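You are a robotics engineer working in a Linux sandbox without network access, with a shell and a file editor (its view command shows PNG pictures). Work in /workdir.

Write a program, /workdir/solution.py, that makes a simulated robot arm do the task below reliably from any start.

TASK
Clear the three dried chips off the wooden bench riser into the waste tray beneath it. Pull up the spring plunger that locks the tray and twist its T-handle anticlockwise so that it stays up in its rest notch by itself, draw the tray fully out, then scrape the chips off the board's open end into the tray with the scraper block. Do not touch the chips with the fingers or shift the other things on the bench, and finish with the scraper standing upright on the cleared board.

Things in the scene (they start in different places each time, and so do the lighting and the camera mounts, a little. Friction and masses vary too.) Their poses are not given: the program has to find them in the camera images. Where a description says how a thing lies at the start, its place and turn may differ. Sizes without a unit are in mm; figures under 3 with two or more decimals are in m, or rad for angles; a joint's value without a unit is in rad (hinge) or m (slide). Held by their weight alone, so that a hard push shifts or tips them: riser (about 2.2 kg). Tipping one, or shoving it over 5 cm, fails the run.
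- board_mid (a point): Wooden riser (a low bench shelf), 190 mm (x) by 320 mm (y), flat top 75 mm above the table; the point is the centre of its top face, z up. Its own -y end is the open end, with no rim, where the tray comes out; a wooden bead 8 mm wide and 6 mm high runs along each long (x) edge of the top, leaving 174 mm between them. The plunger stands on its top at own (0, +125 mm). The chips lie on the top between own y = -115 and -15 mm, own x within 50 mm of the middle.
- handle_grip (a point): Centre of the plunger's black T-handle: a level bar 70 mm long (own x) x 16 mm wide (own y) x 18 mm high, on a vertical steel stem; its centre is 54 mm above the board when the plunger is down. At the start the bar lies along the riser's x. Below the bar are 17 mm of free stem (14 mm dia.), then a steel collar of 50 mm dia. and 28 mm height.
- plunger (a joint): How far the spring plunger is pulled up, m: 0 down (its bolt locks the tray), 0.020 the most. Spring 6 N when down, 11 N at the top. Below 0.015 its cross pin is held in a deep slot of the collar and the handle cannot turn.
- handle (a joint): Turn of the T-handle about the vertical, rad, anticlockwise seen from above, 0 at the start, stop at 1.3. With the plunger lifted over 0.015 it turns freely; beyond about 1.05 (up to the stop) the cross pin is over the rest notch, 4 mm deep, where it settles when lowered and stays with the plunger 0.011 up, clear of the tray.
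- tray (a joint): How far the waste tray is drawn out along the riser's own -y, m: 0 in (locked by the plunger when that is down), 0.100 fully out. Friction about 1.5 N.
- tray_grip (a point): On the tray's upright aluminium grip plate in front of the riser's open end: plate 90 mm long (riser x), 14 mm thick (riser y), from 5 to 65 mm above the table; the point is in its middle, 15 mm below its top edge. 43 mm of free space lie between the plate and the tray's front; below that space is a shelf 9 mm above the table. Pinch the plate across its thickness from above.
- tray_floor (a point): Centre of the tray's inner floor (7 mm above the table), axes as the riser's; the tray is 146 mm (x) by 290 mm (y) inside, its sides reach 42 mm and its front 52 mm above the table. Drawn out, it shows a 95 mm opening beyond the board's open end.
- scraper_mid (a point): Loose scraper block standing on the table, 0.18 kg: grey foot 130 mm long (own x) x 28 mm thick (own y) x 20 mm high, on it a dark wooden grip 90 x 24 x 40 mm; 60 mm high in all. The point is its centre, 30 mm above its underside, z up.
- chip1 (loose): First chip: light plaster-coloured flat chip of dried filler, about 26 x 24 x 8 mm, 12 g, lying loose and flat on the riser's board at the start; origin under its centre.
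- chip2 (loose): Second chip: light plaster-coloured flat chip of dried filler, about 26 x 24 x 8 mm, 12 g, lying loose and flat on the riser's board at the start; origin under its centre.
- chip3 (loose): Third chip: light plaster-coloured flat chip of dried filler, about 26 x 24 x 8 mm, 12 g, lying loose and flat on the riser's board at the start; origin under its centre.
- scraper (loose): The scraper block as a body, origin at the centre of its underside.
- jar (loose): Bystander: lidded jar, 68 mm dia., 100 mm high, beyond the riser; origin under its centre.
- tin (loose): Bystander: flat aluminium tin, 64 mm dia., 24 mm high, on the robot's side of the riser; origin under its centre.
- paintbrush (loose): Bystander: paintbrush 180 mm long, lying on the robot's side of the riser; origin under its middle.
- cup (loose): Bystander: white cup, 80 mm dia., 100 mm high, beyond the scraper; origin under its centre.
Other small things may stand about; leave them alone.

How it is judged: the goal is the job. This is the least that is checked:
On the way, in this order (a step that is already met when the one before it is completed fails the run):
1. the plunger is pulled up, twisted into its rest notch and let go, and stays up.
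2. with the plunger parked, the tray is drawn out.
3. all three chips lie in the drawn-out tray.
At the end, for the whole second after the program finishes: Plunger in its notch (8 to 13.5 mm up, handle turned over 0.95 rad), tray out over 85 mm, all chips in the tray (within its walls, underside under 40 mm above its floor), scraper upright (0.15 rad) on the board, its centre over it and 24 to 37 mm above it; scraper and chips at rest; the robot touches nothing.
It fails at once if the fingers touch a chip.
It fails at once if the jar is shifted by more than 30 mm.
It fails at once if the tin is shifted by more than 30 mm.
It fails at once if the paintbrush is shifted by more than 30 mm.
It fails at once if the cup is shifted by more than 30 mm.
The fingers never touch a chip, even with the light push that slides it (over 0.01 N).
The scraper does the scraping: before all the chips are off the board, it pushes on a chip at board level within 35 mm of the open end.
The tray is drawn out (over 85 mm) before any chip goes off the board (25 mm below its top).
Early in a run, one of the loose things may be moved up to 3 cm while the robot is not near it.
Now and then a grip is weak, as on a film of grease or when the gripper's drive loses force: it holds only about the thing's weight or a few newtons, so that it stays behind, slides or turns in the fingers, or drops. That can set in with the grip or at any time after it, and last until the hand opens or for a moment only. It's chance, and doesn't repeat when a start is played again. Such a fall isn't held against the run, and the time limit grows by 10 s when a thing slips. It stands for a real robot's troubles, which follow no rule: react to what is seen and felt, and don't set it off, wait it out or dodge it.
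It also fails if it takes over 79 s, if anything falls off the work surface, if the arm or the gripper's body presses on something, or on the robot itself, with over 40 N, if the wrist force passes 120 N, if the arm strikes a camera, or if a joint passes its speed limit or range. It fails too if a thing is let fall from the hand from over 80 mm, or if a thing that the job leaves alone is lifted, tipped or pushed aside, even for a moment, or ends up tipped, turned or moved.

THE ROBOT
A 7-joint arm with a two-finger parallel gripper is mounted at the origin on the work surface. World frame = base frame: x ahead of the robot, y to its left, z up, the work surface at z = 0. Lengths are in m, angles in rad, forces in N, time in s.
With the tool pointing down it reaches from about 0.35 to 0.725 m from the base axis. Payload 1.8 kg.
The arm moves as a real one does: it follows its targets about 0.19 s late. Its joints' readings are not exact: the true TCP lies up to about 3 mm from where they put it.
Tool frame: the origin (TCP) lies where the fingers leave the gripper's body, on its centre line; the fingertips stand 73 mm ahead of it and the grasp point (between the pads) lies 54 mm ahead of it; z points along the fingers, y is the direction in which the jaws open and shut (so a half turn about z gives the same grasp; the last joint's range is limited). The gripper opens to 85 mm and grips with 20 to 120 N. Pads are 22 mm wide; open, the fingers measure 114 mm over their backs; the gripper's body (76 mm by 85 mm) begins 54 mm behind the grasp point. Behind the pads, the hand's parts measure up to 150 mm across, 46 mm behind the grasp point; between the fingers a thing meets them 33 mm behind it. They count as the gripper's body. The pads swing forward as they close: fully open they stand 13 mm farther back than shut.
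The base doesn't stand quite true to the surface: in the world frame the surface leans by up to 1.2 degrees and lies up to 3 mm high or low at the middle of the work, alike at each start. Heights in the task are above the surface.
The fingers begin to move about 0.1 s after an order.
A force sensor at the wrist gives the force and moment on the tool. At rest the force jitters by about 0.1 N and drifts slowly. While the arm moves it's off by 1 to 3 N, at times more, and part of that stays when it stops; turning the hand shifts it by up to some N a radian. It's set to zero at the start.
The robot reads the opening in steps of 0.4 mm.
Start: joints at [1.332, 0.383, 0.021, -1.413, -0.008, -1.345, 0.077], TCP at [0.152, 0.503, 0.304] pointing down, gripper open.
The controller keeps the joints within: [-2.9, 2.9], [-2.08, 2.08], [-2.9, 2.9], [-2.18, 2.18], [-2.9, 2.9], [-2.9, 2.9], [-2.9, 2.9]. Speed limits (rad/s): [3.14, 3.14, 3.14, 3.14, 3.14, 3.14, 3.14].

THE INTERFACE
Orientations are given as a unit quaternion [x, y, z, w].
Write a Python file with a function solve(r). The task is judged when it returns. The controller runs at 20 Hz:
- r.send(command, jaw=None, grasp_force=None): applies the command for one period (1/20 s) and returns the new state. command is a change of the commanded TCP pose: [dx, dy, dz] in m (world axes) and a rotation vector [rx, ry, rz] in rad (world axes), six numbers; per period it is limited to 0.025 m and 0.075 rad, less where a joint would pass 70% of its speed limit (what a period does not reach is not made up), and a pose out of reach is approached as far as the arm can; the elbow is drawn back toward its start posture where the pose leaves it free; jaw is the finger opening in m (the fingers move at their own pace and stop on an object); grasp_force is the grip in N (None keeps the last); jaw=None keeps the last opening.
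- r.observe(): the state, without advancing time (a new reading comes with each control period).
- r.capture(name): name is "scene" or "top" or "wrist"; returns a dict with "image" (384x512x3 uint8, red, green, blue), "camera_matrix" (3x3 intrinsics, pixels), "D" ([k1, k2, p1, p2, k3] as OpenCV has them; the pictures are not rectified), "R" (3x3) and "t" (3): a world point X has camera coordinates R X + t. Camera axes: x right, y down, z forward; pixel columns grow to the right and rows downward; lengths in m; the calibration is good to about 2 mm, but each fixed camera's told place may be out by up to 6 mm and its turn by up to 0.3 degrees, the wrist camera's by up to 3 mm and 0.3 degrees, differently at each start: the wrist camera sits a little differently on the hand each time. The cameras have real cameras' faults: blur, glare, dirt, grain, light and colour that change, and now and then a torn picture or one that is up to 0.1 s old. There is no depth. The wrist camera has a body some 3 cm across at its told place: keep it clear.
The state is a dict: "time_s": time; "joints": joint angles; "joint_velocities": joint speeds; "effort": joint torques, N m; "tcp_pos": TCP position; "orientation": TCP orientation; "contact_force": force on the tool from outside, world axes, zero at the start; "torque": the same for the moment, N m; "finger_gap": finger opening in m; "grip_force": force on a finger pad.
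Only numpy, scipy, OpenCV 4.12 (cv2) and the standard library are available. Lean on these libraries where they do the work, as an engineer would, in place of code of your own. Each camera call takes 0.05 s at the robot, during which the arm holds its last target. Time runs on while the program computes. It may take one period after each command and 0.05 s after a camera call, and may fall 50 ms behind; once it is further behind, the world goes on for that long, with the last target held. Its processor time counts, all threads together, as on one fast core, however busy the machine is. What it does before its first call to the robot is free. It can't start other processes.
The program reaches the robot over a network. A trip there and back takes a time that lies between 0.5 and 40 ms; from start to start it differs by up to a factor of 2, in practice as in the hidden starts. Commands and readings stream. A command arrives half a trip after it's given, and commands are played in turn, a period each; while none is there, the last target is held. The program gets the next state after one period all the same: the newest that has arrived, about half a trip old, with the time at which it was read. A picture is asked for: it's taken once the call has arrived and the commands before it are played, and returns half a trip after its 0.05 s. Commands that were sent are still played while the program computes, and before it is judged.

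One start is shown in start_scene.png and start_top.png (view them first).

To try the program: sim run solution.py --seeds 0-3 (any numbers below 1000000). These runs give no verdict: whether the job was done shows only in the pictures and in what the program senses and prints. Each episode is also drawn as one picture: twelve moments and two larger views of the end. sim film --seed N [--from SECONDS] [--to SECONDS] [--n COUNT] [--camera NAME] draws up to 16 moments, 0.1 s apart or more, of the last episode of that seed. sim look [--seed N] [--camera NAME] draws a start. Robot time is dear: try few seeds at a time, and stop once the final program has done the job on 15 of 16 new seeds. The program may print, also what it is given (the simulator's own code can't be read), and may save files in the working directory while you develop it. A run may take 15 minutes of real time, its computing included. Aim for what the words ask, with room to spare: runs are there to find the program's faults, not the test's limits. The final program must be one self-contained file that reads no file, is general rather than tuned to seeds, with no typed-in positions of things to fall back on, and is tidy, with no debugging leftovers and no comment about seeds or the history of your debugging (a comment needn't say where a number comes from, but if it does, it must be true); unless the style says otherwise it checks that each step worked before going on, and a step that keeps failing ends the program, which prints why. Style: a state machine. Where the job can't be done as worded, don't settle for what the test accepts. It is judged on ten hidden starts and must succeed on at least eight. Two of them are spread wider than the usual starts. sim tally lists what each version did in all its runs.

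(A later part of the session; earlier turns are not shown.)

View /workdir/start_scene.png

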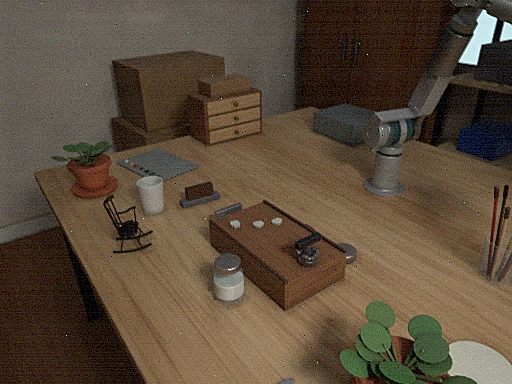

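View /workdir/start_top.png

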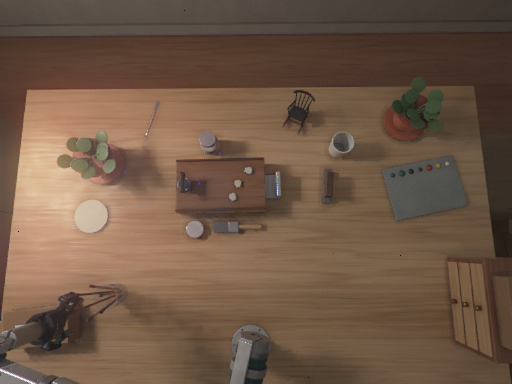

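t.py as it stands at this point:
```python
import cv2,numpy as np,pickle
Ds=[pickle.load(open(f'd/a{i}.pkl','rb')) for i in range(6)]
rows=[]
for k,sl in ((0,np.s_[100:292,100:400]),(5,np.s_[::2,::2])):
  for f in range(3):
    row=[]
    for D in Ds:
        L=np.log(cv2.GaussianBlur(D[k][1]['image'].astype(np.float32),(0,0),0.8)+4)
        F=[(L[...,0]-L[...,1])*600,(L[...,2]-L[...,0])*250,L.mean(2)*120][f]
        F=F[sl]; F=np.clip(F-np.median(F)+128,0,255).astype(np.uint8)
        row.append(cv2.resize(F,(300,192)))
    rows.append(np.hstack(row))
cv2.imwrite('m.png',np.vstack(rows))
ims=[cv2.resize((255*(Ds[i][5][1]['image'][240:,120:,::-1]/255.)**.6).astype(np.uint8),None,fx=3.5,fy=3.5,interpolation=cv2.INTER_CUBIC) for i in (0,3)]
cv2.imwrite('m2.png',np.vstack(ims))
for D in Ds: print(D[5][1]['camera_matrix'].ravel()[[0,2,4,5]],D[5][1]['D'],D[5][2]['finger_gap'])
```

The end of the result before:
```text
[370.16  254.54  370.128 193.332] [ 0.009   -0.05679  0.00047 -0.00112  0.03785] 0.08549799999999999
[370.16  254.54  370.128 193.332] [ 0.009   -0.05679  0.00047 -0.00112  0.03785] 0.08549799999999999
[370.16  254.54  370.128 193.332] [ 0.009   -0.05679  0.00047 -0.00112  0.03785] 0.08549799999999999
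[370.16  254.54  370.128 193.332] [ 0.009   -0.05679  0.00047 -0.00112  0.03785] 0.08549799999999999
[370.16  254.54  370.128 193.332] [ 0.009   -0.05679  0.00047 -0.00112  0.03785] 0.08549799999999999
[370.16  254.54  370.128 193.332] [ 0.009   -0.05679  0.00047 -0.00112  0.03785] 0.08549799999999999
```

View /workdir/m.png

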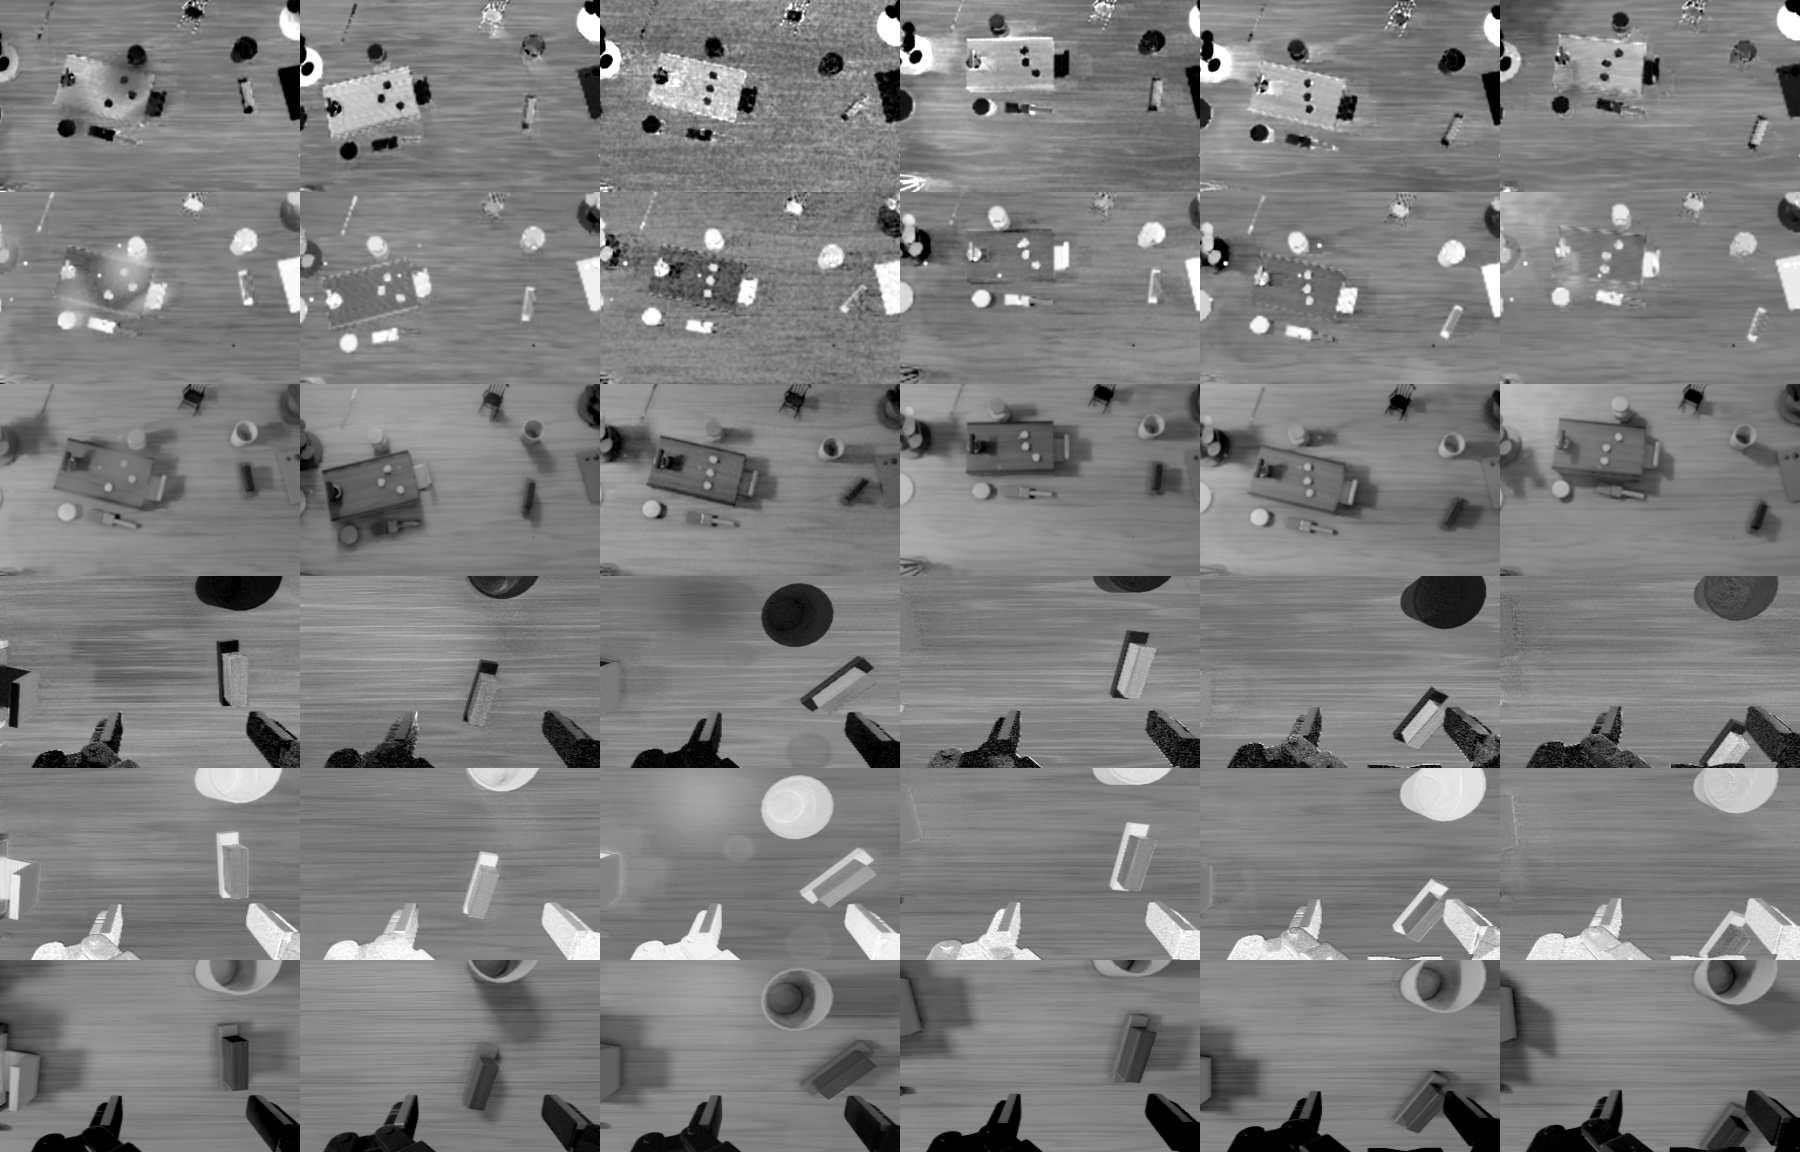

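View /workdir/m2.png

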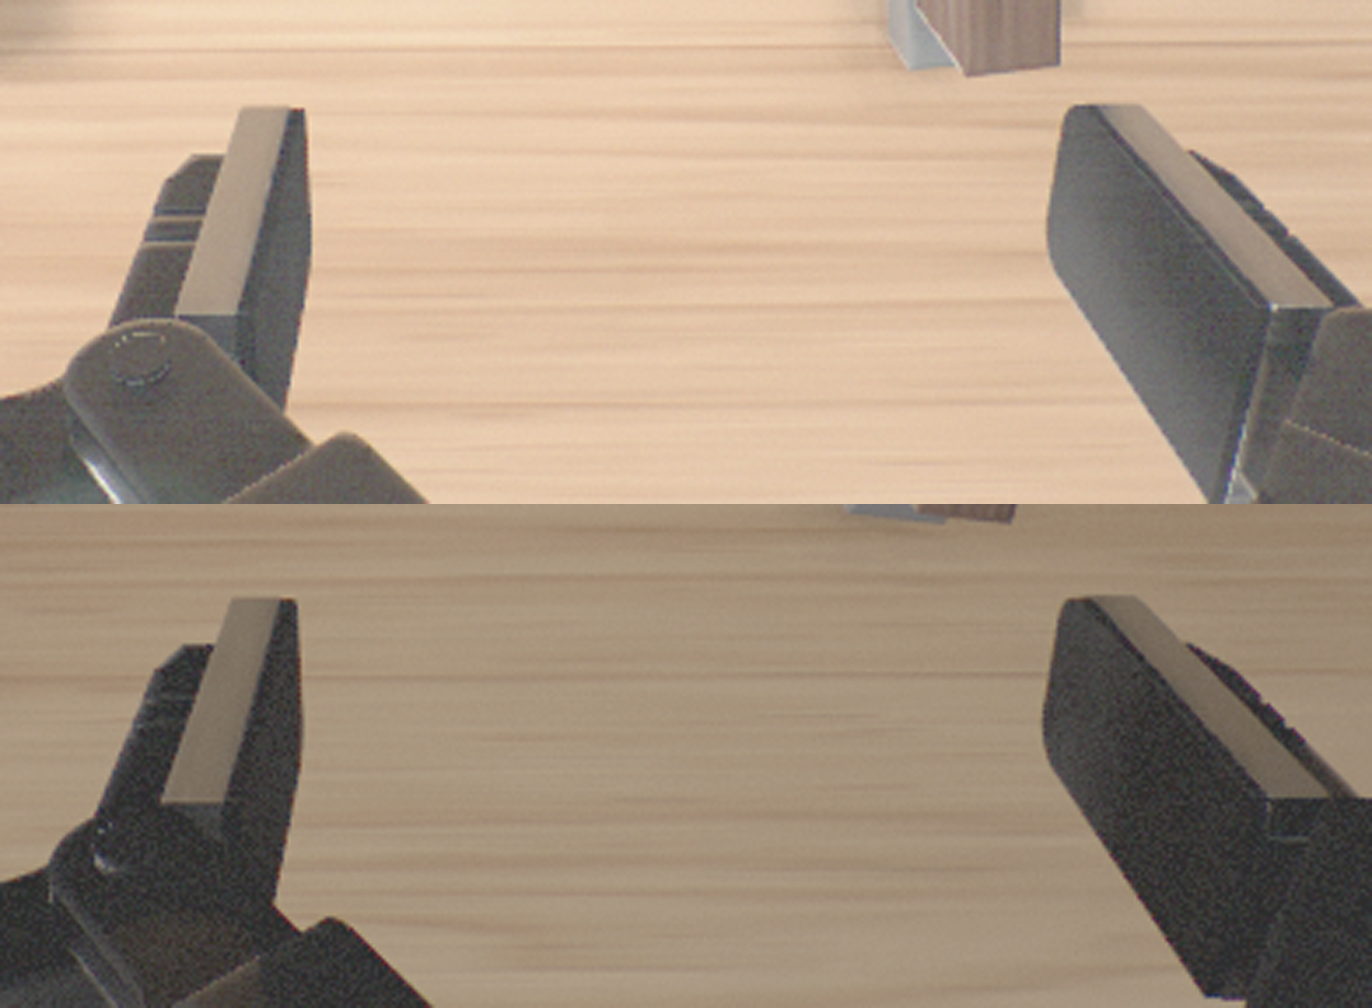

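```bash
cd /workdir; cat > a_head.py <<'E'
"""Clear the chips off the riser into its waste tray.

A state machine: survey the riser, park the plunger, draw the tray, fetch the scraper, scrape,
stand the scraper on the board, inspect. The top camera gives rough places; the wrist camera
gives exact ones by fitting box models to the edges in its pictures.
"""
import itertools

import cv2
import numpy as np
from scipy.spatial.transform import Rotation

MM = 1e-3
PERIOD = 0.05
UP = np.array([0.0, 0.0, 1.0])

# The bench in the arm's frame: z = z0 + sx * x + sy * y.
BENCH_Z0, BENCH_SX, BENCH_SY = 0.0, 0.0, 0.0

BOARD_Z = 75 * MM
BOARD_END = -160 * MM
PLUNGER_Y = 125 * MM
HANDLE_Z = BOARD_Z + 54 * MM
PLATE_Y = -210 * MM
TRAY_TRAVEL = 100 * MM


class Failure(Exception):
    """A step cannot be completed."""


# ---------------------------------------------------------------- geometry

def pose(position=(0, 0, 0), rotvec=(0, 0, 0)):
    T = np.eye(4)
    T[:3, :3] = cv2.Rodrigues(np.asarray(rotvec, float))[0]
    T[:3, 3] = position
    return T


def planar(x, y, z=0.0, yaw=0.0):
    return pose((x, y, z), (0, 0, yaw))


def apply(T, points):
    return np.asarray(points) @ T[:3, :3].T + T[:3, 3]


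def yaw_of(T):
    return np.arctan2(T[1, 0], T[0, 0])


def rotvec_of(T):
    return Rotation.from_matrix(T[:3, :3]).as_rotvec()


def fold(angle):
    """The equal of an angle, up to half turns, that is nearest zero."""
    return (angle + np.pi / 2) % np.pi - np.pi / 2


inv = np.linalg.inv

# All poses below are in the bench frame, whose z = 0 is the work surface.
BENCH = pose((0, 0, BENCH_Z0), (BENCH_SY, -BENCH_SX, 0))
POINT_DOWN = pose(rotvec=(np.pi, 0, 0))


def box(T, x, y, z):
    """A box given by its extents in mm in the frame T, as (centre pose, half sizes)."""
    ends = np.array([x, y, z], float) * MM
    return T @ planar(*ends.mean(axis=1)), np.abs(ends[:, 1] - ends[:, 0]) / 2


def riser_boxes(T):
    return [box(T, (-95, 95), (-160, 160), (63, 75)),
            box(T, (-95, -87), (-160, 160), (75, 81)),
            box(T, (87, 95), (-160, 160), (75, 81))]


def handle_boxes(T):
    return [box(T, (-35, 35), (-8, 8), (-9, 9))]


def plate_boxes(T):
    return [box(T, (-45, 45), (-7, 7), (5, 65))]


def scraper_boxes(T):
    return [box(T, (-65, 65), (-14, 14), (0, 20)), box(T, (-45, 45), (-12, 12), (20, 60))]


def open_pad_boxes(T):
    return [box(T, (-11, 11), (side * 42.7, side * 50.2), (22.5, 60)) for side in (-1, 1)]


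def hand_boxes(T, gap):
    """Generous bounds of the parts of the hand that block the wrist camera's view."""
    half = gap / 2 / MM
    tip = 76 - 13 * (gap / 0.085) ** 2
    boxes = [box(T, (-22, 22), (-75, 75), (-20, 10))]
    for side in (-1, 1):
        boxes.append(box(T, (-13, 13), (side * (half - 1), side * (half + 16)), (0, tip)))
        boxes.append(box(T, (-21, 21), (side * (half - 1), side * (half + 34)), (0, tip - 28)))
    return boxes


E
cat > b_vision.py <<'E'
# ---------------------------------------------------------------- vision

class View:
    """A picture with its camera; `camera` is the camera's pose in the bench frame."""

    def __init__(self, shot, camera, blockers=()):
        self.K = np.asarray(shot["camera_matrix"], float)
        self.D = np.asarray(shot["D"], float)
        self.camera = camera
        self.blockers = list(blockers)
        smooth = cv2.GaussianBlur(shot["image"].astype(np.float32), (0, 0), 0.8)
        self.log = np.log(smooth + 8)

    def project(self, points):
        local = apply(inv(self.camera), points)
        x, y = np.clip(local[:, :2] / np.maximum(local[:, 2:], 1e-3), -1.2, 1.2).T
        k1, k2, p1, p2, k3 = self.D
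        r2 = x * x + y * y
        gain = 1 + r2 * (k1 + r2 * (k2 + r2 * k3))
        u = x * gain + 2 * p1 * x * y + p2 * (r2 + 2 * x * x)
        v = y * gain + 2 * p2 * x * y + p1 * (r2 + 2 * y * y)
        return np.stack([u, v], axis=1) * np.diag(self.K)[:2] + self.K[:2, 2]

    def sees(self, points, boxes=()):
        """Which points are in the picture and not hidden behind a box."""
        height, width = self.log.shape[:2]
        u, v = self.project(points).T
        seen = (u > 4) & (u < width - 5) & (v > 4) & (v < height - 5)
        for T, half in self.blockers + list(boxes):
            to_box = inv(T)
            eye = apply(to_box, self.camera[:3, 3])
            rays = apply(to_box, points) - eye + 1e-12
            a, b = (half - 0.2 * MM - eye) / rays, (0.2 * MM - half - eye) / rays
            enter, leave = np.minimum(a, b).max(axis=1), np.maximum(a, b).min(axis=1)
            seen &= (enter > leave) | (enter > 1) | (leave < 0)
        return seen

    def sample(self, pixels):
        return cv2.remap(self.log, pixels.astype(np.float32), None, cv2.INTER_LINEAR,
                         borderMode=cv2.BORDER_REPLICATE)


class Plan:
    """A view redrawn to scale on the plane z = 0 of a frame; rows run along x, columns along y."""

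    def __init__(self, view, T, x_range, y_range, cell):
        self.cell = cell
        self.x, self.y = np.meshgrid(np.arange(*x_range, cell), np.arange(*y_range, cell),
                                     indexing="ij")
        points = apply(T, np.stack([self.x, self.y, 0 * self.x], axis=-1).reshape(-1, 3))
        self.seen = view.sees(points).reshape(self.x.shape)
        r, g, b = cv2.split(view.sample(view.project(points).reshape(*self.x.shape, 2)))
        self.red, self.grey, self.dark = r - g, b - r, -(r + g + b) / 3

    def contrast(self, layer, yaw, inner, outer):
        """Per cell, the layer's mean over the inner rectangles less that over the outer ones.

        Rectangles are (x0, x1, y0, y1) in mm about the cell, turned by yaw.
        """
        reach = max(np.hypot(max(-x0, x1), max(-y0, y1)) for x0, x1, y0, y1 in inner + outer)
        cells = int(reach * MM / self.cell)
        dx, dy = np.mgrid[-cells:cells + 1, -cells:cells + 1] * self.cell / MM
        x, y = dx * np.cos(yaw) + dy * np.sin(yaw), dy * np.cos(yaw) - dx * np.sin(yaw)
        kernel = np.zeros(x.shape, np.float32)
        for sign, rectangles in ((1, inner), (-1, outer)):
            mask = np.any([(x >= x0) & (x <= x1) & (y >= y0) & (y <= y1)
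                           for x0, x1, y0, y1 in rectangles], axis=0)
            kernel += sign * mask / mask.sum()
        return cv2.filter2D(layer, -1, kernel, borderType=cv2.BORDER_REPLICATE)

    def peaks(self, score_at, yaws, allowed, count):
        """The best separate (x, y, yaw) of a score map that depends on yaw."""
        scores = np.array([score_at(yaw) for yaw in yaws])
        best = np.where(allowed, scores.max(axis=0), -np.inf)
        found = []
        while len(found) < count and np.isfinite(best.max()):
            i, j = np.unravel_index(best.argmax(), best.shape)
            found.append((self.x[i, j], self.y[i, j], yaws[scores[:, i, j].argmax()]))
            best[np.hypot(self.x - self.x[i, j], self.y - self.y[i, j]) < 50 * MM] = -np.inf
        return found


def rough_riser(top):
    """The riser's (x, y, yaw): a dark reddish rectangle with the grey grip plate at one end."""
    plan = Plan(top, planar(0, 0, BOARD_Z), (0.2, 0.95), (-0.45, 0.65), 6 * MM)
    wood = np.clip(plan.dark - np.median(plan.dark), -0.3, 1.0) + \
        3 * np.clip(plan.red - np.median(plan.red), -0.05, 0.15)
    inside = [(-92, -68, -155, 155), (68, 92, -155, 155), (-92, 92, -155, -131), (-92, 92, 131, 155)]
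    outside = [(-130, -106, -155, 155), (100, 124, -155, 155), (-92, 92, -190, -166), (-92, 92, 166, 190)]

    def score(yaw):
        plate = plan.contrast(plan.grey, yaw, [(-40, 40, -210, -170)], [(-80, 80, -150, -120)])
        return plan.contrast(wood, yaw, inside, outside) + np.minimum(plate, 0.4)

    reach = np.hypot(plan.x, plan.y)
    return plan.peaks(score, np.radians(np.arange(-48, 49, 4)), (reach > 0.35) & (reach < 0.8), 1)[0]


def rough_scrapers(plan, allowed, count):
    """Likely (x, y, yaw) of the scraper: a dark reddish bar with grey ends."""
    grip, ends = [(-40, 40, -10, 10)], [(-66, -48, -12, 12), (48, 66, -12, 12)]
    flanks = [(-60, 60, -40, -24), (-60, 60, 24, 40)]
    beyond = [(-92, -76, -14, 14), (76, 92, -14, 14)]
    dark, grey, red = (np.where(plan.seen, layer, np.median(layer[plan.seen]))
                       for layer in (plan.dark, plan.grey, plan.red))

    def score(yaw):
        bar = np.minimum(*(plan.contrast(dark, yaw, grip, [flank]) for flank in flanks))
        return (np.minimum(bar, 0.8) + 2 * plan.contrast(red, yaw, grip, ends)
                + plan.contrast(grey, yaw, ends, flanks + beyond))

    return plan.peaks(score, np.radians(np.arange(-90, 90, 10)), allowed, count)


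def edge_points(view, boxes, others):
    """Visible sample points on the boxes' edges, as (box index, point, direction) in box frames."""
    index, points, directions = [], [], []
    for n, (T, half) in enumerate(boxes):
        eye = apply(inv(T), view.camera[:3, 3])
        for axis, (s1, s2) in itertools.product(range(3), itertools.product((-1, 1), repeat=2)):
            a1, a2 = (axis + 1) % 3, (axis + 2) % 3
            if s1 * eye[a1] < half[a1] and s2 * eye[a2] < half[a2]:
                continue
            count = int(np.clip(half[axis] / (1.5 * MM), 2, 24))
            along = np.zeros((count, 3))
            along[:, axis] = half[axis] * np.linspace(-1, 1, count + 2)[1:-1]
            along[:, a1], along[:, a2] = s1 * half[a1], s2 * half[a2]
            index.append(np.full(count, n))
            points.append(along)
            directions.append(np.tile(np.eye(3)[axis], (count, 1)))
    index, points, directions = (np.concatenate(part) for part in (index, points, directions))
    seen = view.sees(place(boxes, index, points), boxes + list(others))
    return index[seen], points[seen], directions[seen]


def place(boxes, index, points):
    frames = np.array([T for T, _ in boxes])[index]
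    return np.einsum("nij,nj->ni", frames[:, :3, :3], points) + frames[:, :3, 3]


def edge_profiles(view, model, params, others, width):
    """Edge strength at half-pixel steps across each model edge, and the steps moved per parameter."""
    boxes = model(params)
    index, points, directions = edge_points(view, boxes, others)
    if len(index) < 8:
        return None, None
    pixels = view.project(place(boxes, index, points))
    tangent = view.project(place(boxes, index, points + MM * directions)) - pixels
    tangent /= np.linalg.norm(tangent, axis=1, keepdims=True) + 1e-9
    normal = tangent[:, ::-1] * (1, -1)
    moved = [view.project(place(model(params + step), index, points)) - pixels
             for step in 1e-4 * np.eye(len(params))]
    jacobian = 2e4 * np.einsum("pnk,nk->np", moved, normal)
    across = pixels[:, None] + 0.5 * np.arange(-width - 2, width + 3)[:, None] * normal[:, None]
    colour = sum(view.sample(across + k * tangent[:, None]) for k in (-1.5, 0, 1.5)) / 3
    step = colour[:, 4:] - colour[:, :-4]
    shade = step.mean(axis=2)
    strength = np.sqrt(shade ** 2 + 4 * ((step - shade[..., None]) ** 2).sum(axis=2))
    return strength / (strength + 0.15), jacobian


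def fit_edges(view, model, start, spread, others=()):
    """Fit model(params) -> boxes to the picture, searching start +- spread.

    Returns the parameters and the share of the visible model edge that lies on a picture edge.
    """
    params, spread = np.array(start, float), np.array(spread, float)
    strength, jacobian = edge_profiles(view, model, params, others, 100)
    if strength is None:
        return params, 0.0
    steps = np.ceil(spread * np.sqrt((jacobian ** 2).mean(axis=0)) / 2)
    steps = np.floor(steps * min(1, (8000 / np.prod(2 * steps + 1)) ** (1 / len(steps)))).astype(int)
    grid = np.stack(np.meshgrid(*(np.arange(-n, n + 1) * s / max(n, 1)
                                  for n, s in zip(steps, spread))), axis=-1).reshape(-1, len(params))
    shifts = np.clip(grid @ jacobian.T + 100.5, 0, 200).astype(np.intp)
    params += grid[strength[np.arange(len(strength)), shifts].sum(axis=1).argmax()]

    for width in (8, 6, 4, 4):
        strength, jacobian = edge_profiles(view, model, params, others, width)
        if strength is None:
            return params, 0.0
        rows = np.arange(len(strength))
        peak = strength[:, 1:-1].argmax(axis=1) + 1
        low, mid, high = (strength[rows, peak + k] for k in (-1, 0, 1))
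        found = (mid > 0.3) & (mid >= low) & (mid >= high)
        offset = peak - width + 0.5 * (low - high) / np.minimum(low - 2 * mid + high, -1e-6)
        change = np.zeros(len(params))
        for _ in range(4):
            weight = found * mid / (1 + ((offset - jacobian @ change) / 1.5) ** 2)
            weighted = jacobian.T * weight
            change = np.linalg.solve(weighted @ jacobian + np.diag(4 / spread ** 2), weighted @ offset)
        params += change
    return params, float(np.mean(found & (np.abs(offset - jacobian @ change) < 2.5)))


E
cat > dv.py <<'E'
import pickle,time,glob
exec(open('a_head.py').read()+open('b_vision.py').read())
np.set_printoptions(precision=4,suppress=True,linewidth=160)
def toolT(s):
    T=np.eye(4);T[:3,:3]=Rotation.from_quat(s['orientation']).as_matrix();T[:3,3]=s['tcp_pos'];return inv(BENCH)@T
def camT(c):
    T=np.eye(4);T[:3,:3]=c['R'];T[:3,3]=c['t'];return inv(BENCH)@inv(T)
def mk(e,shift=(0,0,0)):
    n,c,s=e
    if n!='wrist': return View(c,camT(c))
    T=toolT(s);C=camT(c);C[:3,3]+=T[:3,:3]@np.array(shift)
    return View(c,C,hand_boxes(T,s['finger_gap']))
def draw(img,v,boxes,others=(),col=(0,255,0),z=2):
    i,p,d=edge_points(v,boxes,others)
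    for u in v.project(place(boxes,i,p)): cv2.circle(img,(int((u[0]+.5)*z),int((u[1]+.5)*z)),1,col,-1)
def big(e,z=2): return cv2.resize(e[1]['image'][...,::-1],None,fx=z,fy=z,interpolation=cv2.INTER_CUBIC)
def tile(ims,n,name='m.png'):
    ims=list(ims)
    while len(ims)%n: ims.append(0*ims[0])
    cv2.imwrite(name,np.vstack([np.hstack(ims[i:i+n]) for i in range(0,len(ims),n)]))
E
cat > t.py <<'E'
exec(open('dv.py').read())
ims=[];ims2=[]
for i in range(6):
    D=pickle.load(open(f'd/a{i}.pkl','rb'))
    t=time.time(); top=mk(D[0]); rr=rough_riser(top); t1=time.time()
    pl=Plan(top,planar(0,0,.04),(0.2,0.85),(-0.65,0.45),0.004)
    re=np.hypot(pl.x,pl.y)
    sc=rough_scrapers(pl,(re>.33)&(re<.76),3);t2=time.time()
    print(i,np.array(rr),np.array(sc).ravel(),t1-t,t2-t1)
    for k in (2,3,5):
        v=View(D[k][1],inv(toolT(D[k][2]))@camT(D[k][1]))
        p,q=fit_edges(v,lambda p:open_pad_boxes(planar(*p)),[0,0,0],[.005]*3); print('  pads',p*1000,q)
    im=big(D[5]);draw(im,v,open_pad_boxes(planar(*p)),col=(0,0,255))
    v=mk(D[5],-p); s=sc[0]
    t=time.time();ps,q=fit_edges(v,lambda p:scraper_boxes(planar(p[0],p[1],0,p[2])),s,[.015,.015,.15]);print('  scr',ps,q,time.time()-t)
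    ps,q=fit_edges(v,lambda p:scraper_boxes(planar(*p)),[ps[0],ps[1],0,ps[2]],[.004,.004,.008,.02]);print('  scr',ps,q)
    draw(im,v,scraper_boxes(planar(*ps)));ims2.append(im[200:,300:])
    v=mk(D[3],-p);t=time.time()
    pr,q=fit_edges(v,lambda p:riser_boxes(planar(p[0],p[1],0,p[2])),rr,[.02,.02,.07]);print('  riser',pr,q,time.time()-t)
    T0=planar(pr[0],pr[1],0,pr[2])
    f=lambda p:riser_boxes(planar(*p[:3])@planar(pr[0],pr[1],.075)@pose(rotvec=p[3:])@planar(0,0,-.075,pr[2]))+handle_boxes(planar(*p[:3])@planar(pr[0],pr[1],.075)@pose(rotvec=p[3:])@planar(0,0,-.075,pr[2])@planar(0,.125,HANDLE_Z))
    p6,q=fit_edges(v,f,np.zeros(6),[.003,.003,.005,.02,.02,.01]);print('  6dof',p6,q)
    im=big(D[3]);draw(im,v,f(p6));draw(im,v,plate_boxes(T0@planar(0,PLATE_Y)),f(p6),(255,0,0));ims.append(im)
tile(ims[:4],2);tile(ims2,3,'m2.png')
E
python3 t.py
```

View /workdir/m.png

View /workdir/m2.png

```text
0 [ 0.548   0.144  -0.2793] [ 0.532  -0.37    0.1745  0.444   0.142  -0.1745  0.592   0.222   1.3963] 0.08459591865539551 0.1928236484527588
  pads [-2.8084  1.4523 -1.9609] 0.5344827586206896
  pads [-0.4902  0.5381 -4.518 ] 0.5517241379310345
  pads [-0.2565  0.2398 -4.4658] 0.5689655172413793
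  scr [ 0.5444 -0.3871  0.1404] 0.4473684210526316 0.03295183181762695
  scr [ 0.5502 -0.3881 -0.0052  0.1387] 0.4342105263157895
  riser [ 0.5457  0.1517 -0.2346] 0.6205128205128205 0.02301192283630371
  6dof [-0.0063 -0.0018 -0.0095 -0.0271 -0.0016  0.0083] 0.7784090909090909
1 [0.506  0.282  0.2094] [ 0.556   0.174   1.3963  0.46   -0.294  -0.1745  0.628   0.25    0.3491] 0.08069562911987305 0.1906731128692627
  pads [-2.2555 -1.719  -1.    ] 0.4918032786885246
  pads [-1.1706 -1.7009 -2.084 ] 0.5983606557377049
  pads [-0.8898 -1.9641 -2.4091] 0.5737704918032787
  scr [0.556  0.174  1.3963] 0.0 0.0008928775787353516
  scr [0.556  0.174  0.     1.3963] 0.0
  riser [0.507  0.281  0.2346] 0.8125 0.017737150192260742
  6dof [-0.0003 -0.0005 -0.0123 -0.0156  0.0315 -0.0006] 0.9682539682539683
2 [ 0.554   0.174  -0.2094] [ 0.592   0.254  -1.3963  0.6     0.01    0.1745  0.46    0.062  -1.0472] 0.07608699798583984 0.18958544731140137
  pads [-3.0085  0.7701 -1.4849] 0.4396551724137931
  pads [-2.3336  0.8281 -2.4182] 0.42016806722689076
  pads [-1.8323  0.3161 -2.3535] 0.4083333333333333
  scr [ 0.592   0.254  -1.3963] 0.0 0.00087738037109375
  scr [ 0.592   0.254   0.     -1.3963] 0.0
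  riser [ 0.5549  0.1818 -0.2028] 0.5435897435897435 0.021672487258911133
  6dof [-0.0049 -0.0009 -0.0072 -0.0232 -0.0016  0.0074] 0.7180232558139535
3 [0.62   0.15   0.0698] [ 0.452   0.206  -1.3963  0.712   0.154   0.8727  0.524  -0.386  -0.1745] 0.07734799385070801 0.18743300437927246
  pads [-0.9154  0.5606 -3.6703] 0.5086206896551724
  pads [ 0.4157  0.2414 -3.8291] 0.5573770491803278
  pads [ 0.4714 -0.0346 -3.5305] 0.5819672131147541
  scr [ 0.452   0.206  -1.3963] 0.0 0.0008330345153808594
  scr [ 0.452   0.206   0.     -1.3963] 0.0
  riser [0.6202 0.1697 0.0469] 0.6639344262295082 0.015392780303955078
  6dof [-0.0025 -0.0012 -0.0073 -0.0307 -0.0003  0.0092] 0.75
4 [ 0.524   0.192  -0.2094] [ 0.42    0.162  -0.1745  0.376   0.262   1.3963  0.408  -0.374  -0.5236] 0.08114314079284668 0.18676447868347168
  pads [-0.637   0.5558 -0.4927] 0.47580645161290325
  pads [ 0.7705  0.2498 -0.7979] 0.5714285714285714
  pads [ 1.3772 -0.3182 -1.0249] 0.5873015873015873
  scr [ 0.42    0.162  -0.1745] 0.0 0.0008423328399658203
  scr [ 0.42    0.162   0.     -0.1745] 0.0
  riser [ 0.5299  0.1938 -0.201 ] 0.6440677966101694 0.030087947845458984
  6dof [ 0.0001  0.0002 -0.0002 -0.006   0.0074  0.0029] 0.5784615384615385
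5 [ 0.632   0.168  -0.0698] [ 0.376  -0.406  -0.3491  0.648   0.05    1.0472  0.636   0.126  -0.5236] 0.07824993133544922 0.18486714363098145
  pads [ 1.2998  1.227  -0.9752] 0.6349206349206349
  pads [ 1.9909  0.8553 -1.7917] 0.5873015873015873
  pads [ 2.2152  0.5768 -1.5772] 0.5158730158730159
  scr [ 0.3821 -0.4082 -0.4225] 0.4583333333333333 0.009519577026367188
  scr [ 0.3818 -0.4119 -0.0057 -0.4322] 0.42
  riser [ 0.6362  0.1755 -0.1053] 0.6239316239316239 0.014611244201660156
  6dof [-0.0025 -0.0006 -0.0076 -0.036  -0.0002  0.0094] 0.7171717171717171
```

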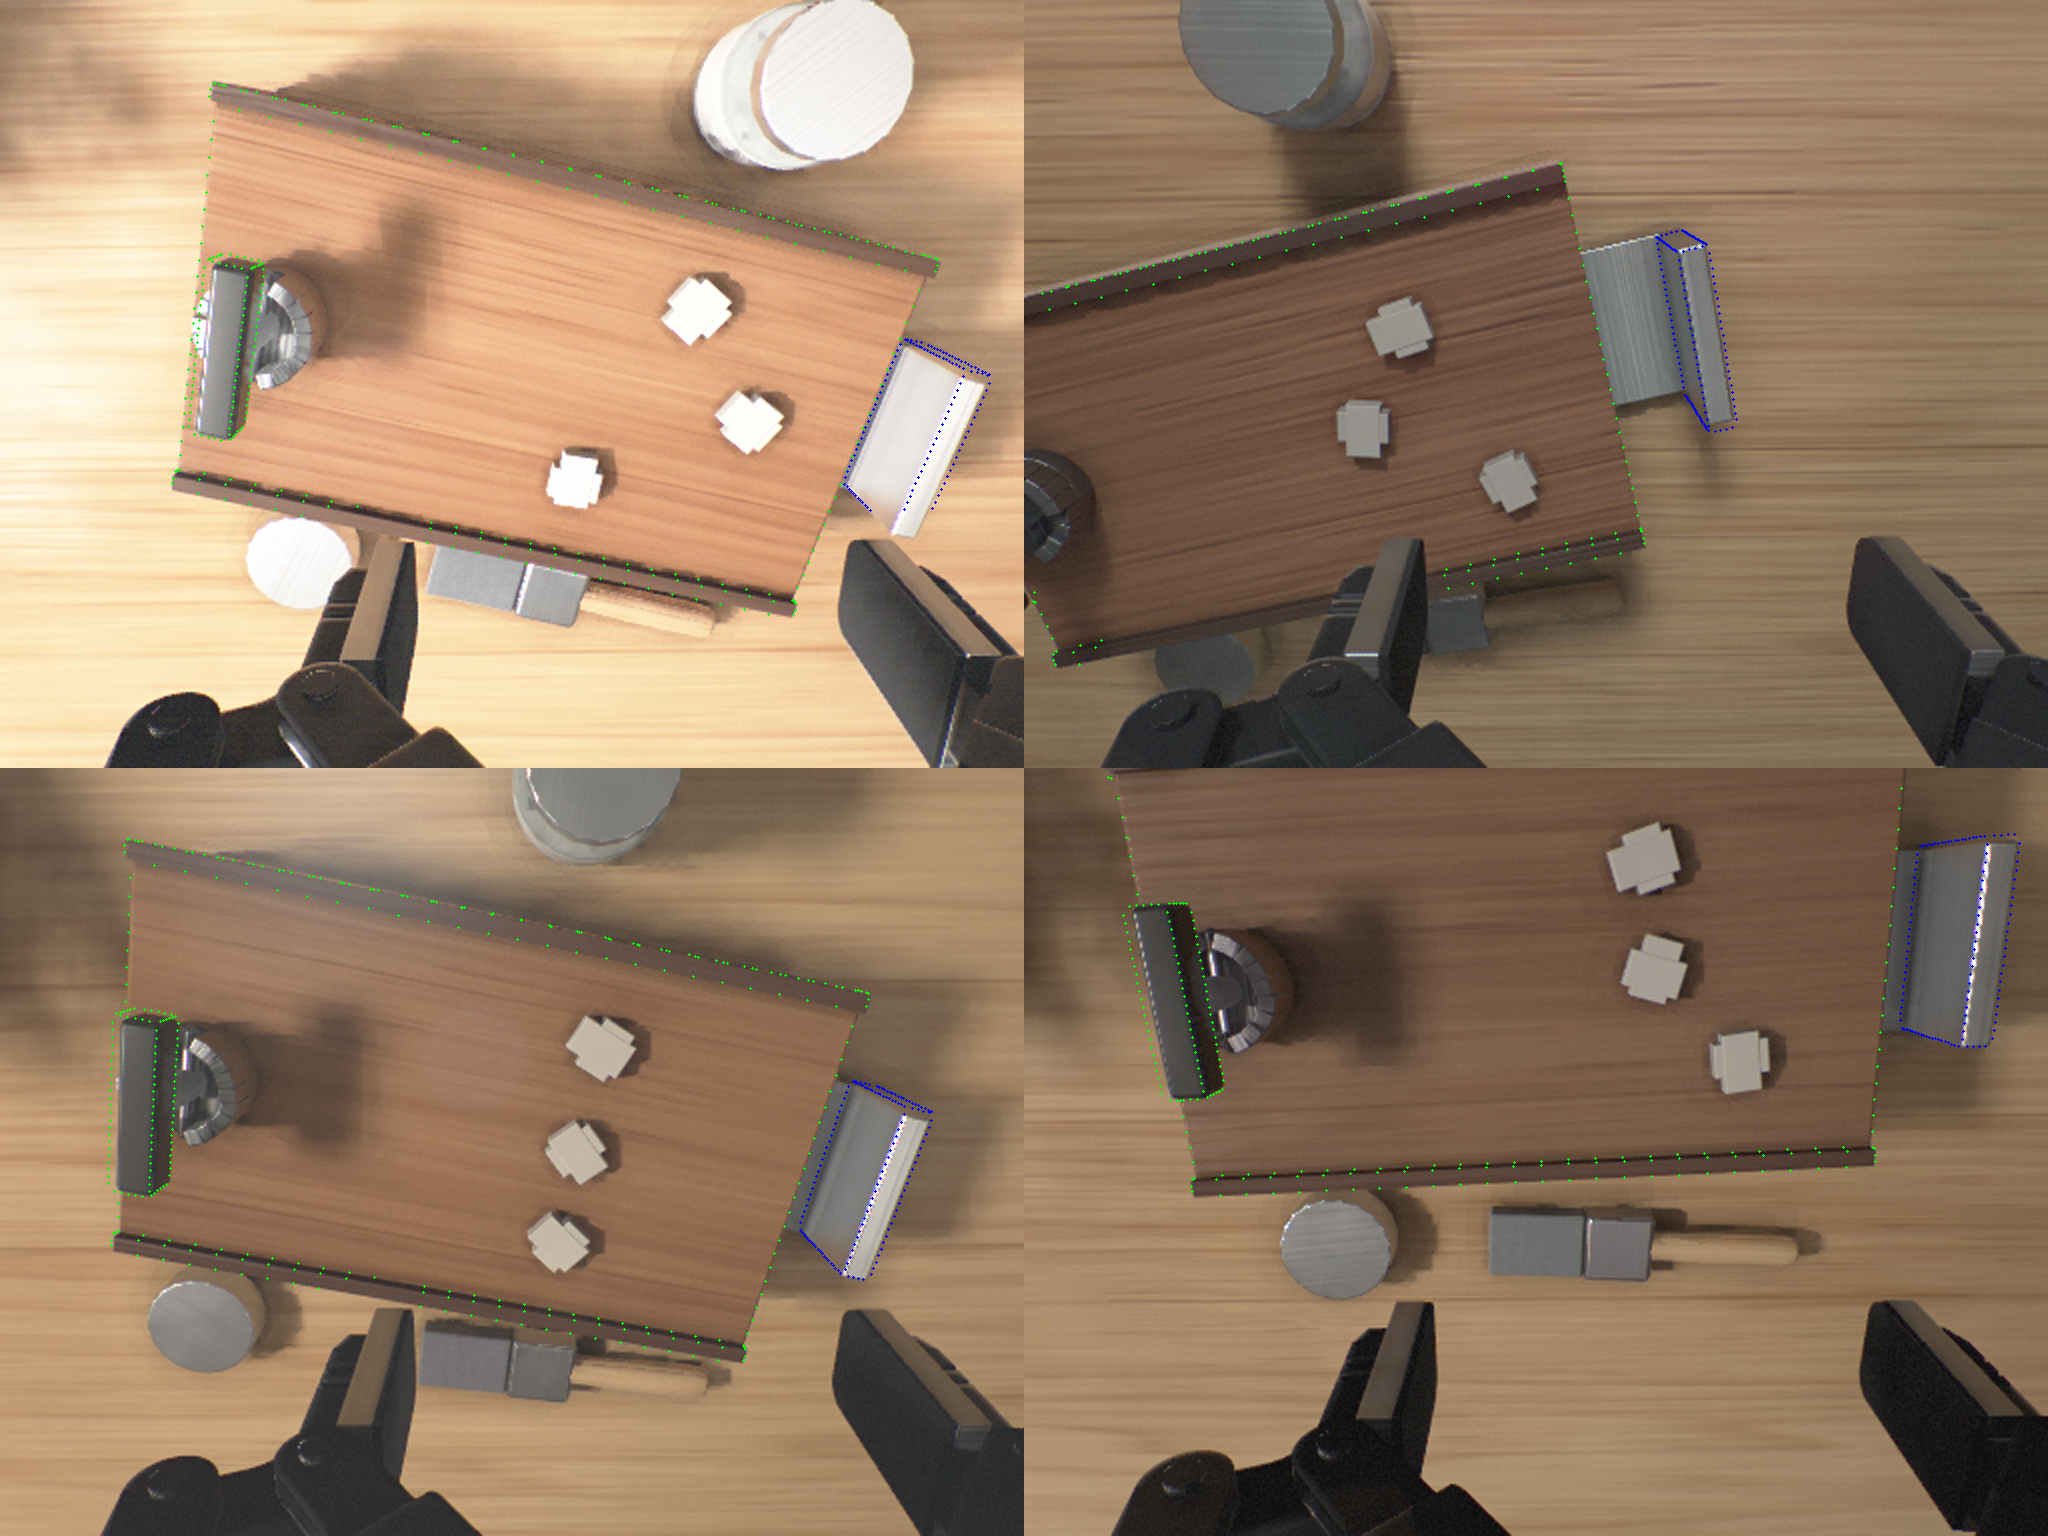

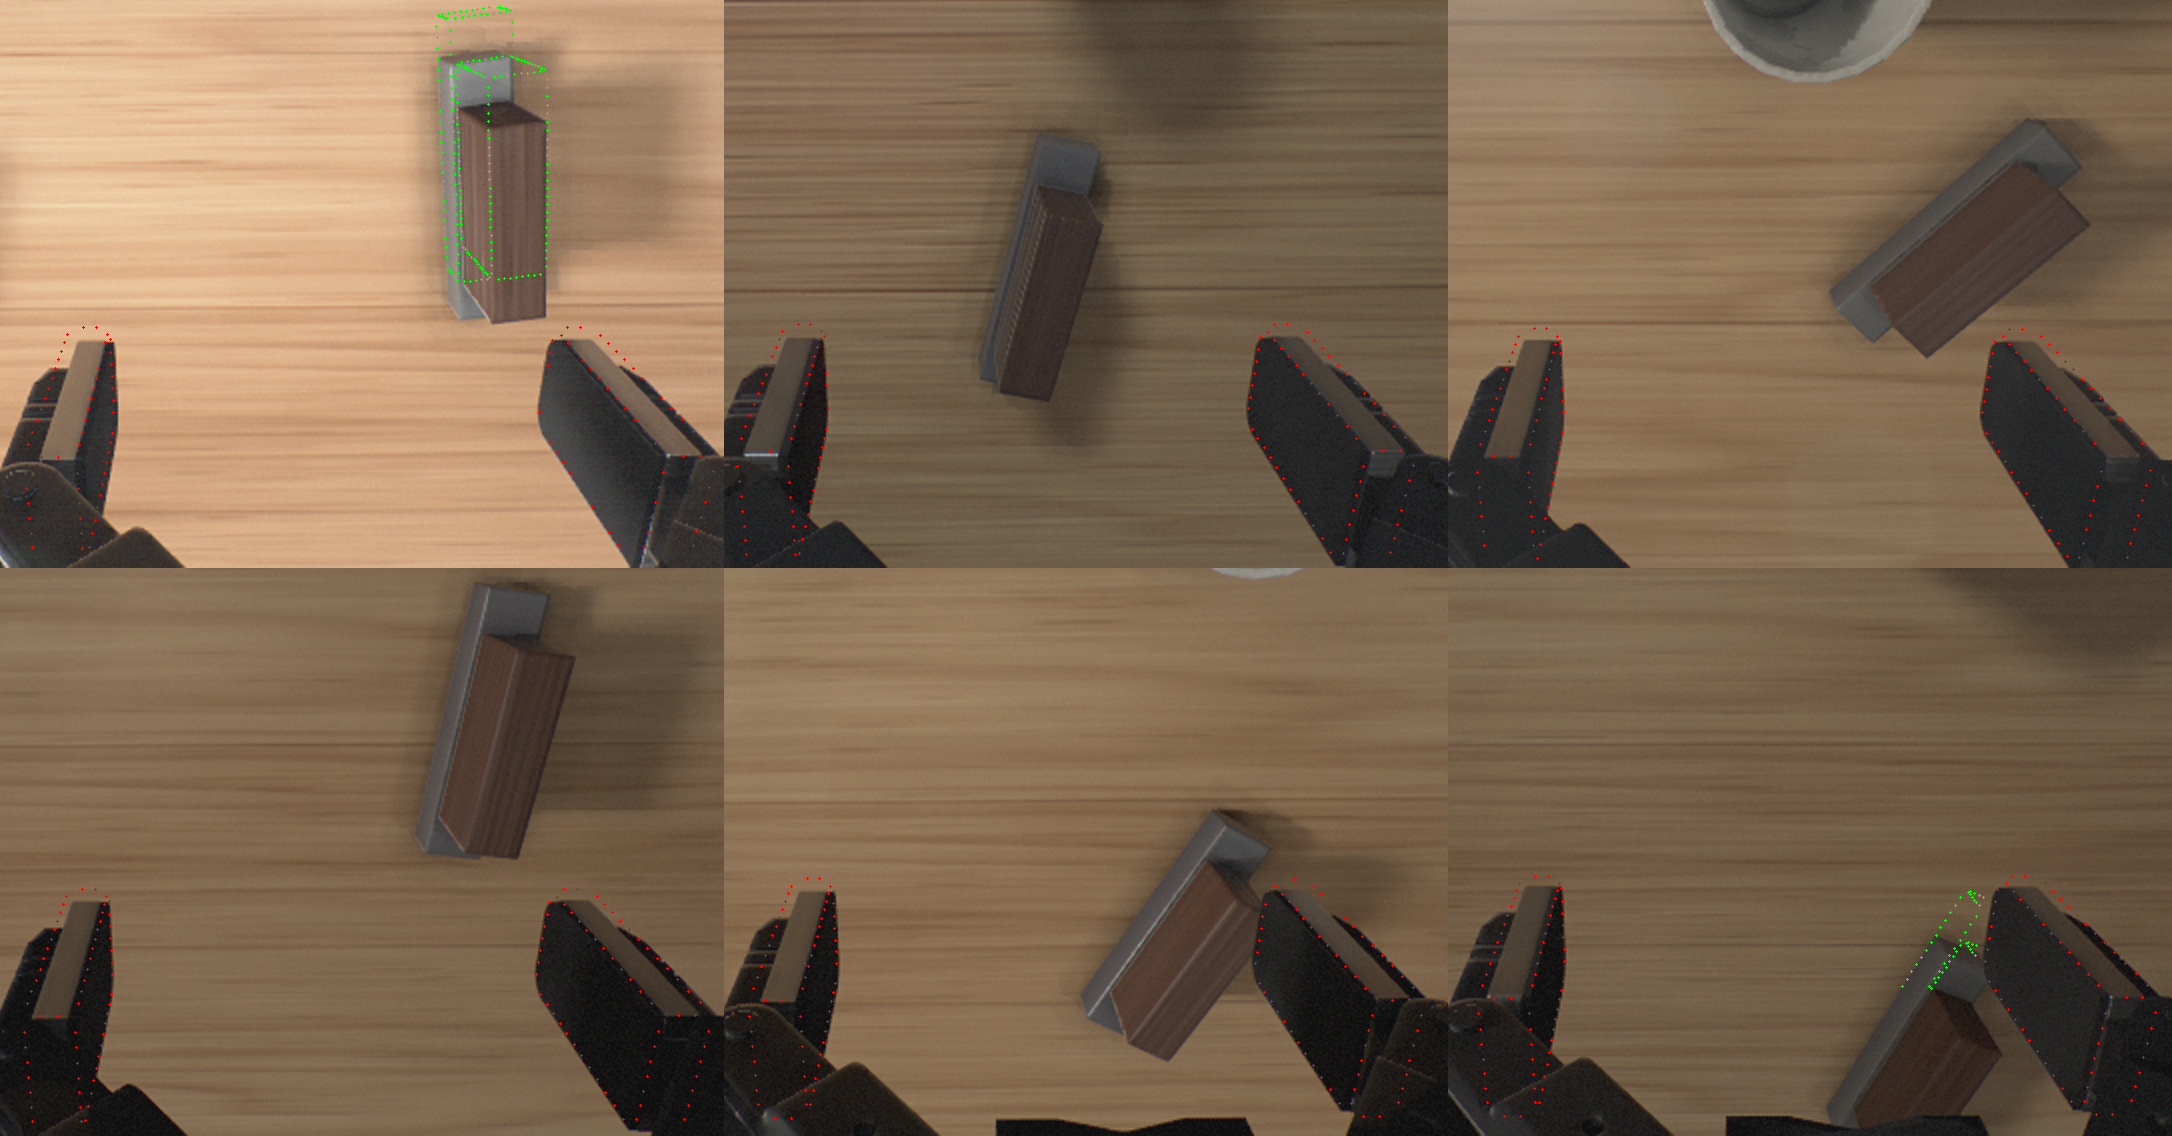

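```bash
cd /workdir; cat > p2.py <<'E'
import numpy as np, pickle, time, os
from scipy.spatial.transform import Rotation as Rot
np.set_printoptions(precision=4,suppress=True,linewidth=150)
def down(yaw): return Rot.from_euler('z',yaw)*Rot.from_euler('x',np.pi)
def solve(r):
    s=r.observe(); D=[]; L=[]
    P=np.array(s['tcp_pos']); Q=Rot.from_quat(s['orientation'])
    def send(c,**k):
        s=r.send(c,**k); L.append((P.copy(),Q.as_quat(),s)); return s
    def cap(n):
        c=r.capture(n); s=r.observe(); D.append((n,c,s))
    def go(p,q,T,w=10,jaw=None):
        nonlocal P,Q
        p0,q0=P.copy(),Q; rv=(q*q0.inv()).as_rotvec(); n=int(T*20)
        for i in range(1,n+1):
            u=i/n;u=u*u*(3-2*u)
            pn=p0+(np.array(p)-p0)*u; qn=Rot.from_rotvec(rv*u)*q0
            c=list(pn-P)+list((qn*Q.inv()).as_rotvec()); P,Q=pn,qn; s=send(c,jaw=jaw)
        for i in range(w): s=send([0]*6)
        return s
    cap('top')
    go(P+[0.02,-0.02,0.05],Q,0.5,0)
    s=go([0.57,0.25,0.29],down(1.1),1.8,25); cap('wrist')
    print('off',s['tcp_pos']-P,(Rot.from_quat(s['orientation'])*Q.inv()).as_rotvec())
    P=np.array(s['tcp_pos']); Q=Rot.from_quat(s['orientation'])
    go([0.57,0.25,0.29],down(-.23),1.5,12); cap('wrist')
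    go([0.55,0.15,0.34],down(-.23),1.0,12); cap('wrist')
    for x,y,z in [(0.60,0.17,.075),(0.50,0.19,.075),(0.68,-0.15,0),(0.52,-0.2,0),(0.38,-0.2,0),(0.40,-0.42,0),(0.40,0.36,0)]:
        go([P[0],P[1],0.25],down(0),.8,0,jaw=0)
        go([x,y,0.25],down(0),1.0 if abs(y-P[1])<.4 else 2.5,0)
        s=go([x,y,z+0.073+0.012],down(0),1.0,10); f0=s['contact_force'].copy()
        print('settled err',s['tcp_pos']-P)
        for i in range(80):
            P=P-[0,0,0.0004]; s=send([0,0,-0.0004,0,0,0])
            if s['contact_force'][2]-f0[2]>3: break
        print(x,y,'hit',s['tcp_pos'][2]-z-.073,s['contact_force']-f0)
        for i in range(8):
            s=send([0]*6)
        print('   rest cmd',P[2]-z-.073,'meas',s['tcp_pos']-[0,0,z+.073],s['contact_force']-f0)
    pickle.dump((D,L),open('d/touch.pkl','wb'))
E
sim run p2.py --seeds 0
```

```text
seed 0: ran (51.45 s)
  peaks (forces smoothed over 0.04 s; joint_speed as a share of its limit): {'wrist_N': 11.53, 'joint_speed': 0.4}
  printed:
    off [ 0.0027 -0.0005  0.0032] [ 0.0041 -0.0109 -0.0014]
    settled err [-0.0001 -0.0008  0.0008]
    0.6 0.17 hit -0.004954320057411615 [-0.199   0.4979  4.204 ]
       rest cmd -0.008000000000000562 meas [ 0.5997  0.1699 -0.005 ] [-1.2321  0.5952  8.4745]
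    settled err [-0.0002 -0.0001  0.0006]
    0.5 0.19 hit -0.006356838681124771 [-1.3009  0.0921  3.8528]
       rest cmd -0.008800000000000585 meas [ 0.4997  0.1899 -0.0064] [-3.0775 -0.1537  9.2517]
    settled err [-0.009   0.0151  0.0012]
    0.68 -0.15 hit 0.0010288128534552965 [-0.2457  0.085   3.0319]
       rest cmd -0.0019999999999999185 meas [ 0.6711 -0.1337  0.0009] [-1.351   0.8512  8.1083]
    settled err [-0.0087  0.0161  0.001 ]
    0.52 -0.2 hit 8.030939200080744e-05 [0.0902 0.2984 3.9389]
       rest cmd -0.002399999999999916 meas [ 0.5111 -0.1837 -0.    ] [-0.2536  0.6798  8.5438]
    settled err [-0.0088  0.0157  0.0009]
    0.38 -0.2 hit -0.0014717937693109057 [-0.0391  0.4655  3.0513]
       rest cmd -0.003599999999999909 meas [ 0.3711 -0.1837 -0.0016] [ 0.0251  0.956  11.3488]
    settled err [-0.0087  0.016   0.001 ]
    0.4 -0.42 hit 0.0026910065945805473 [0.2532 0.5123 3.4897]
       rest cmd 6.938893903907228e-17 meas [ 0.3912 -0.4037  0.0026] [-0.8434  1.6383 10.0553]
    settled err [-0.0111  0.0184  0.0006]
    0.4 0.36 hit -0.01070863026251593 [-1.1514 -0.6137  4.1385]
       rest cmd -0.01319999999999985 meas [ 0.3911  0.3763 -0.0108] [-3.1033 -1.8741 10.2413]
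seed 0 drawn, picture: /workdir/pics/film_8_0.png
1 run
```

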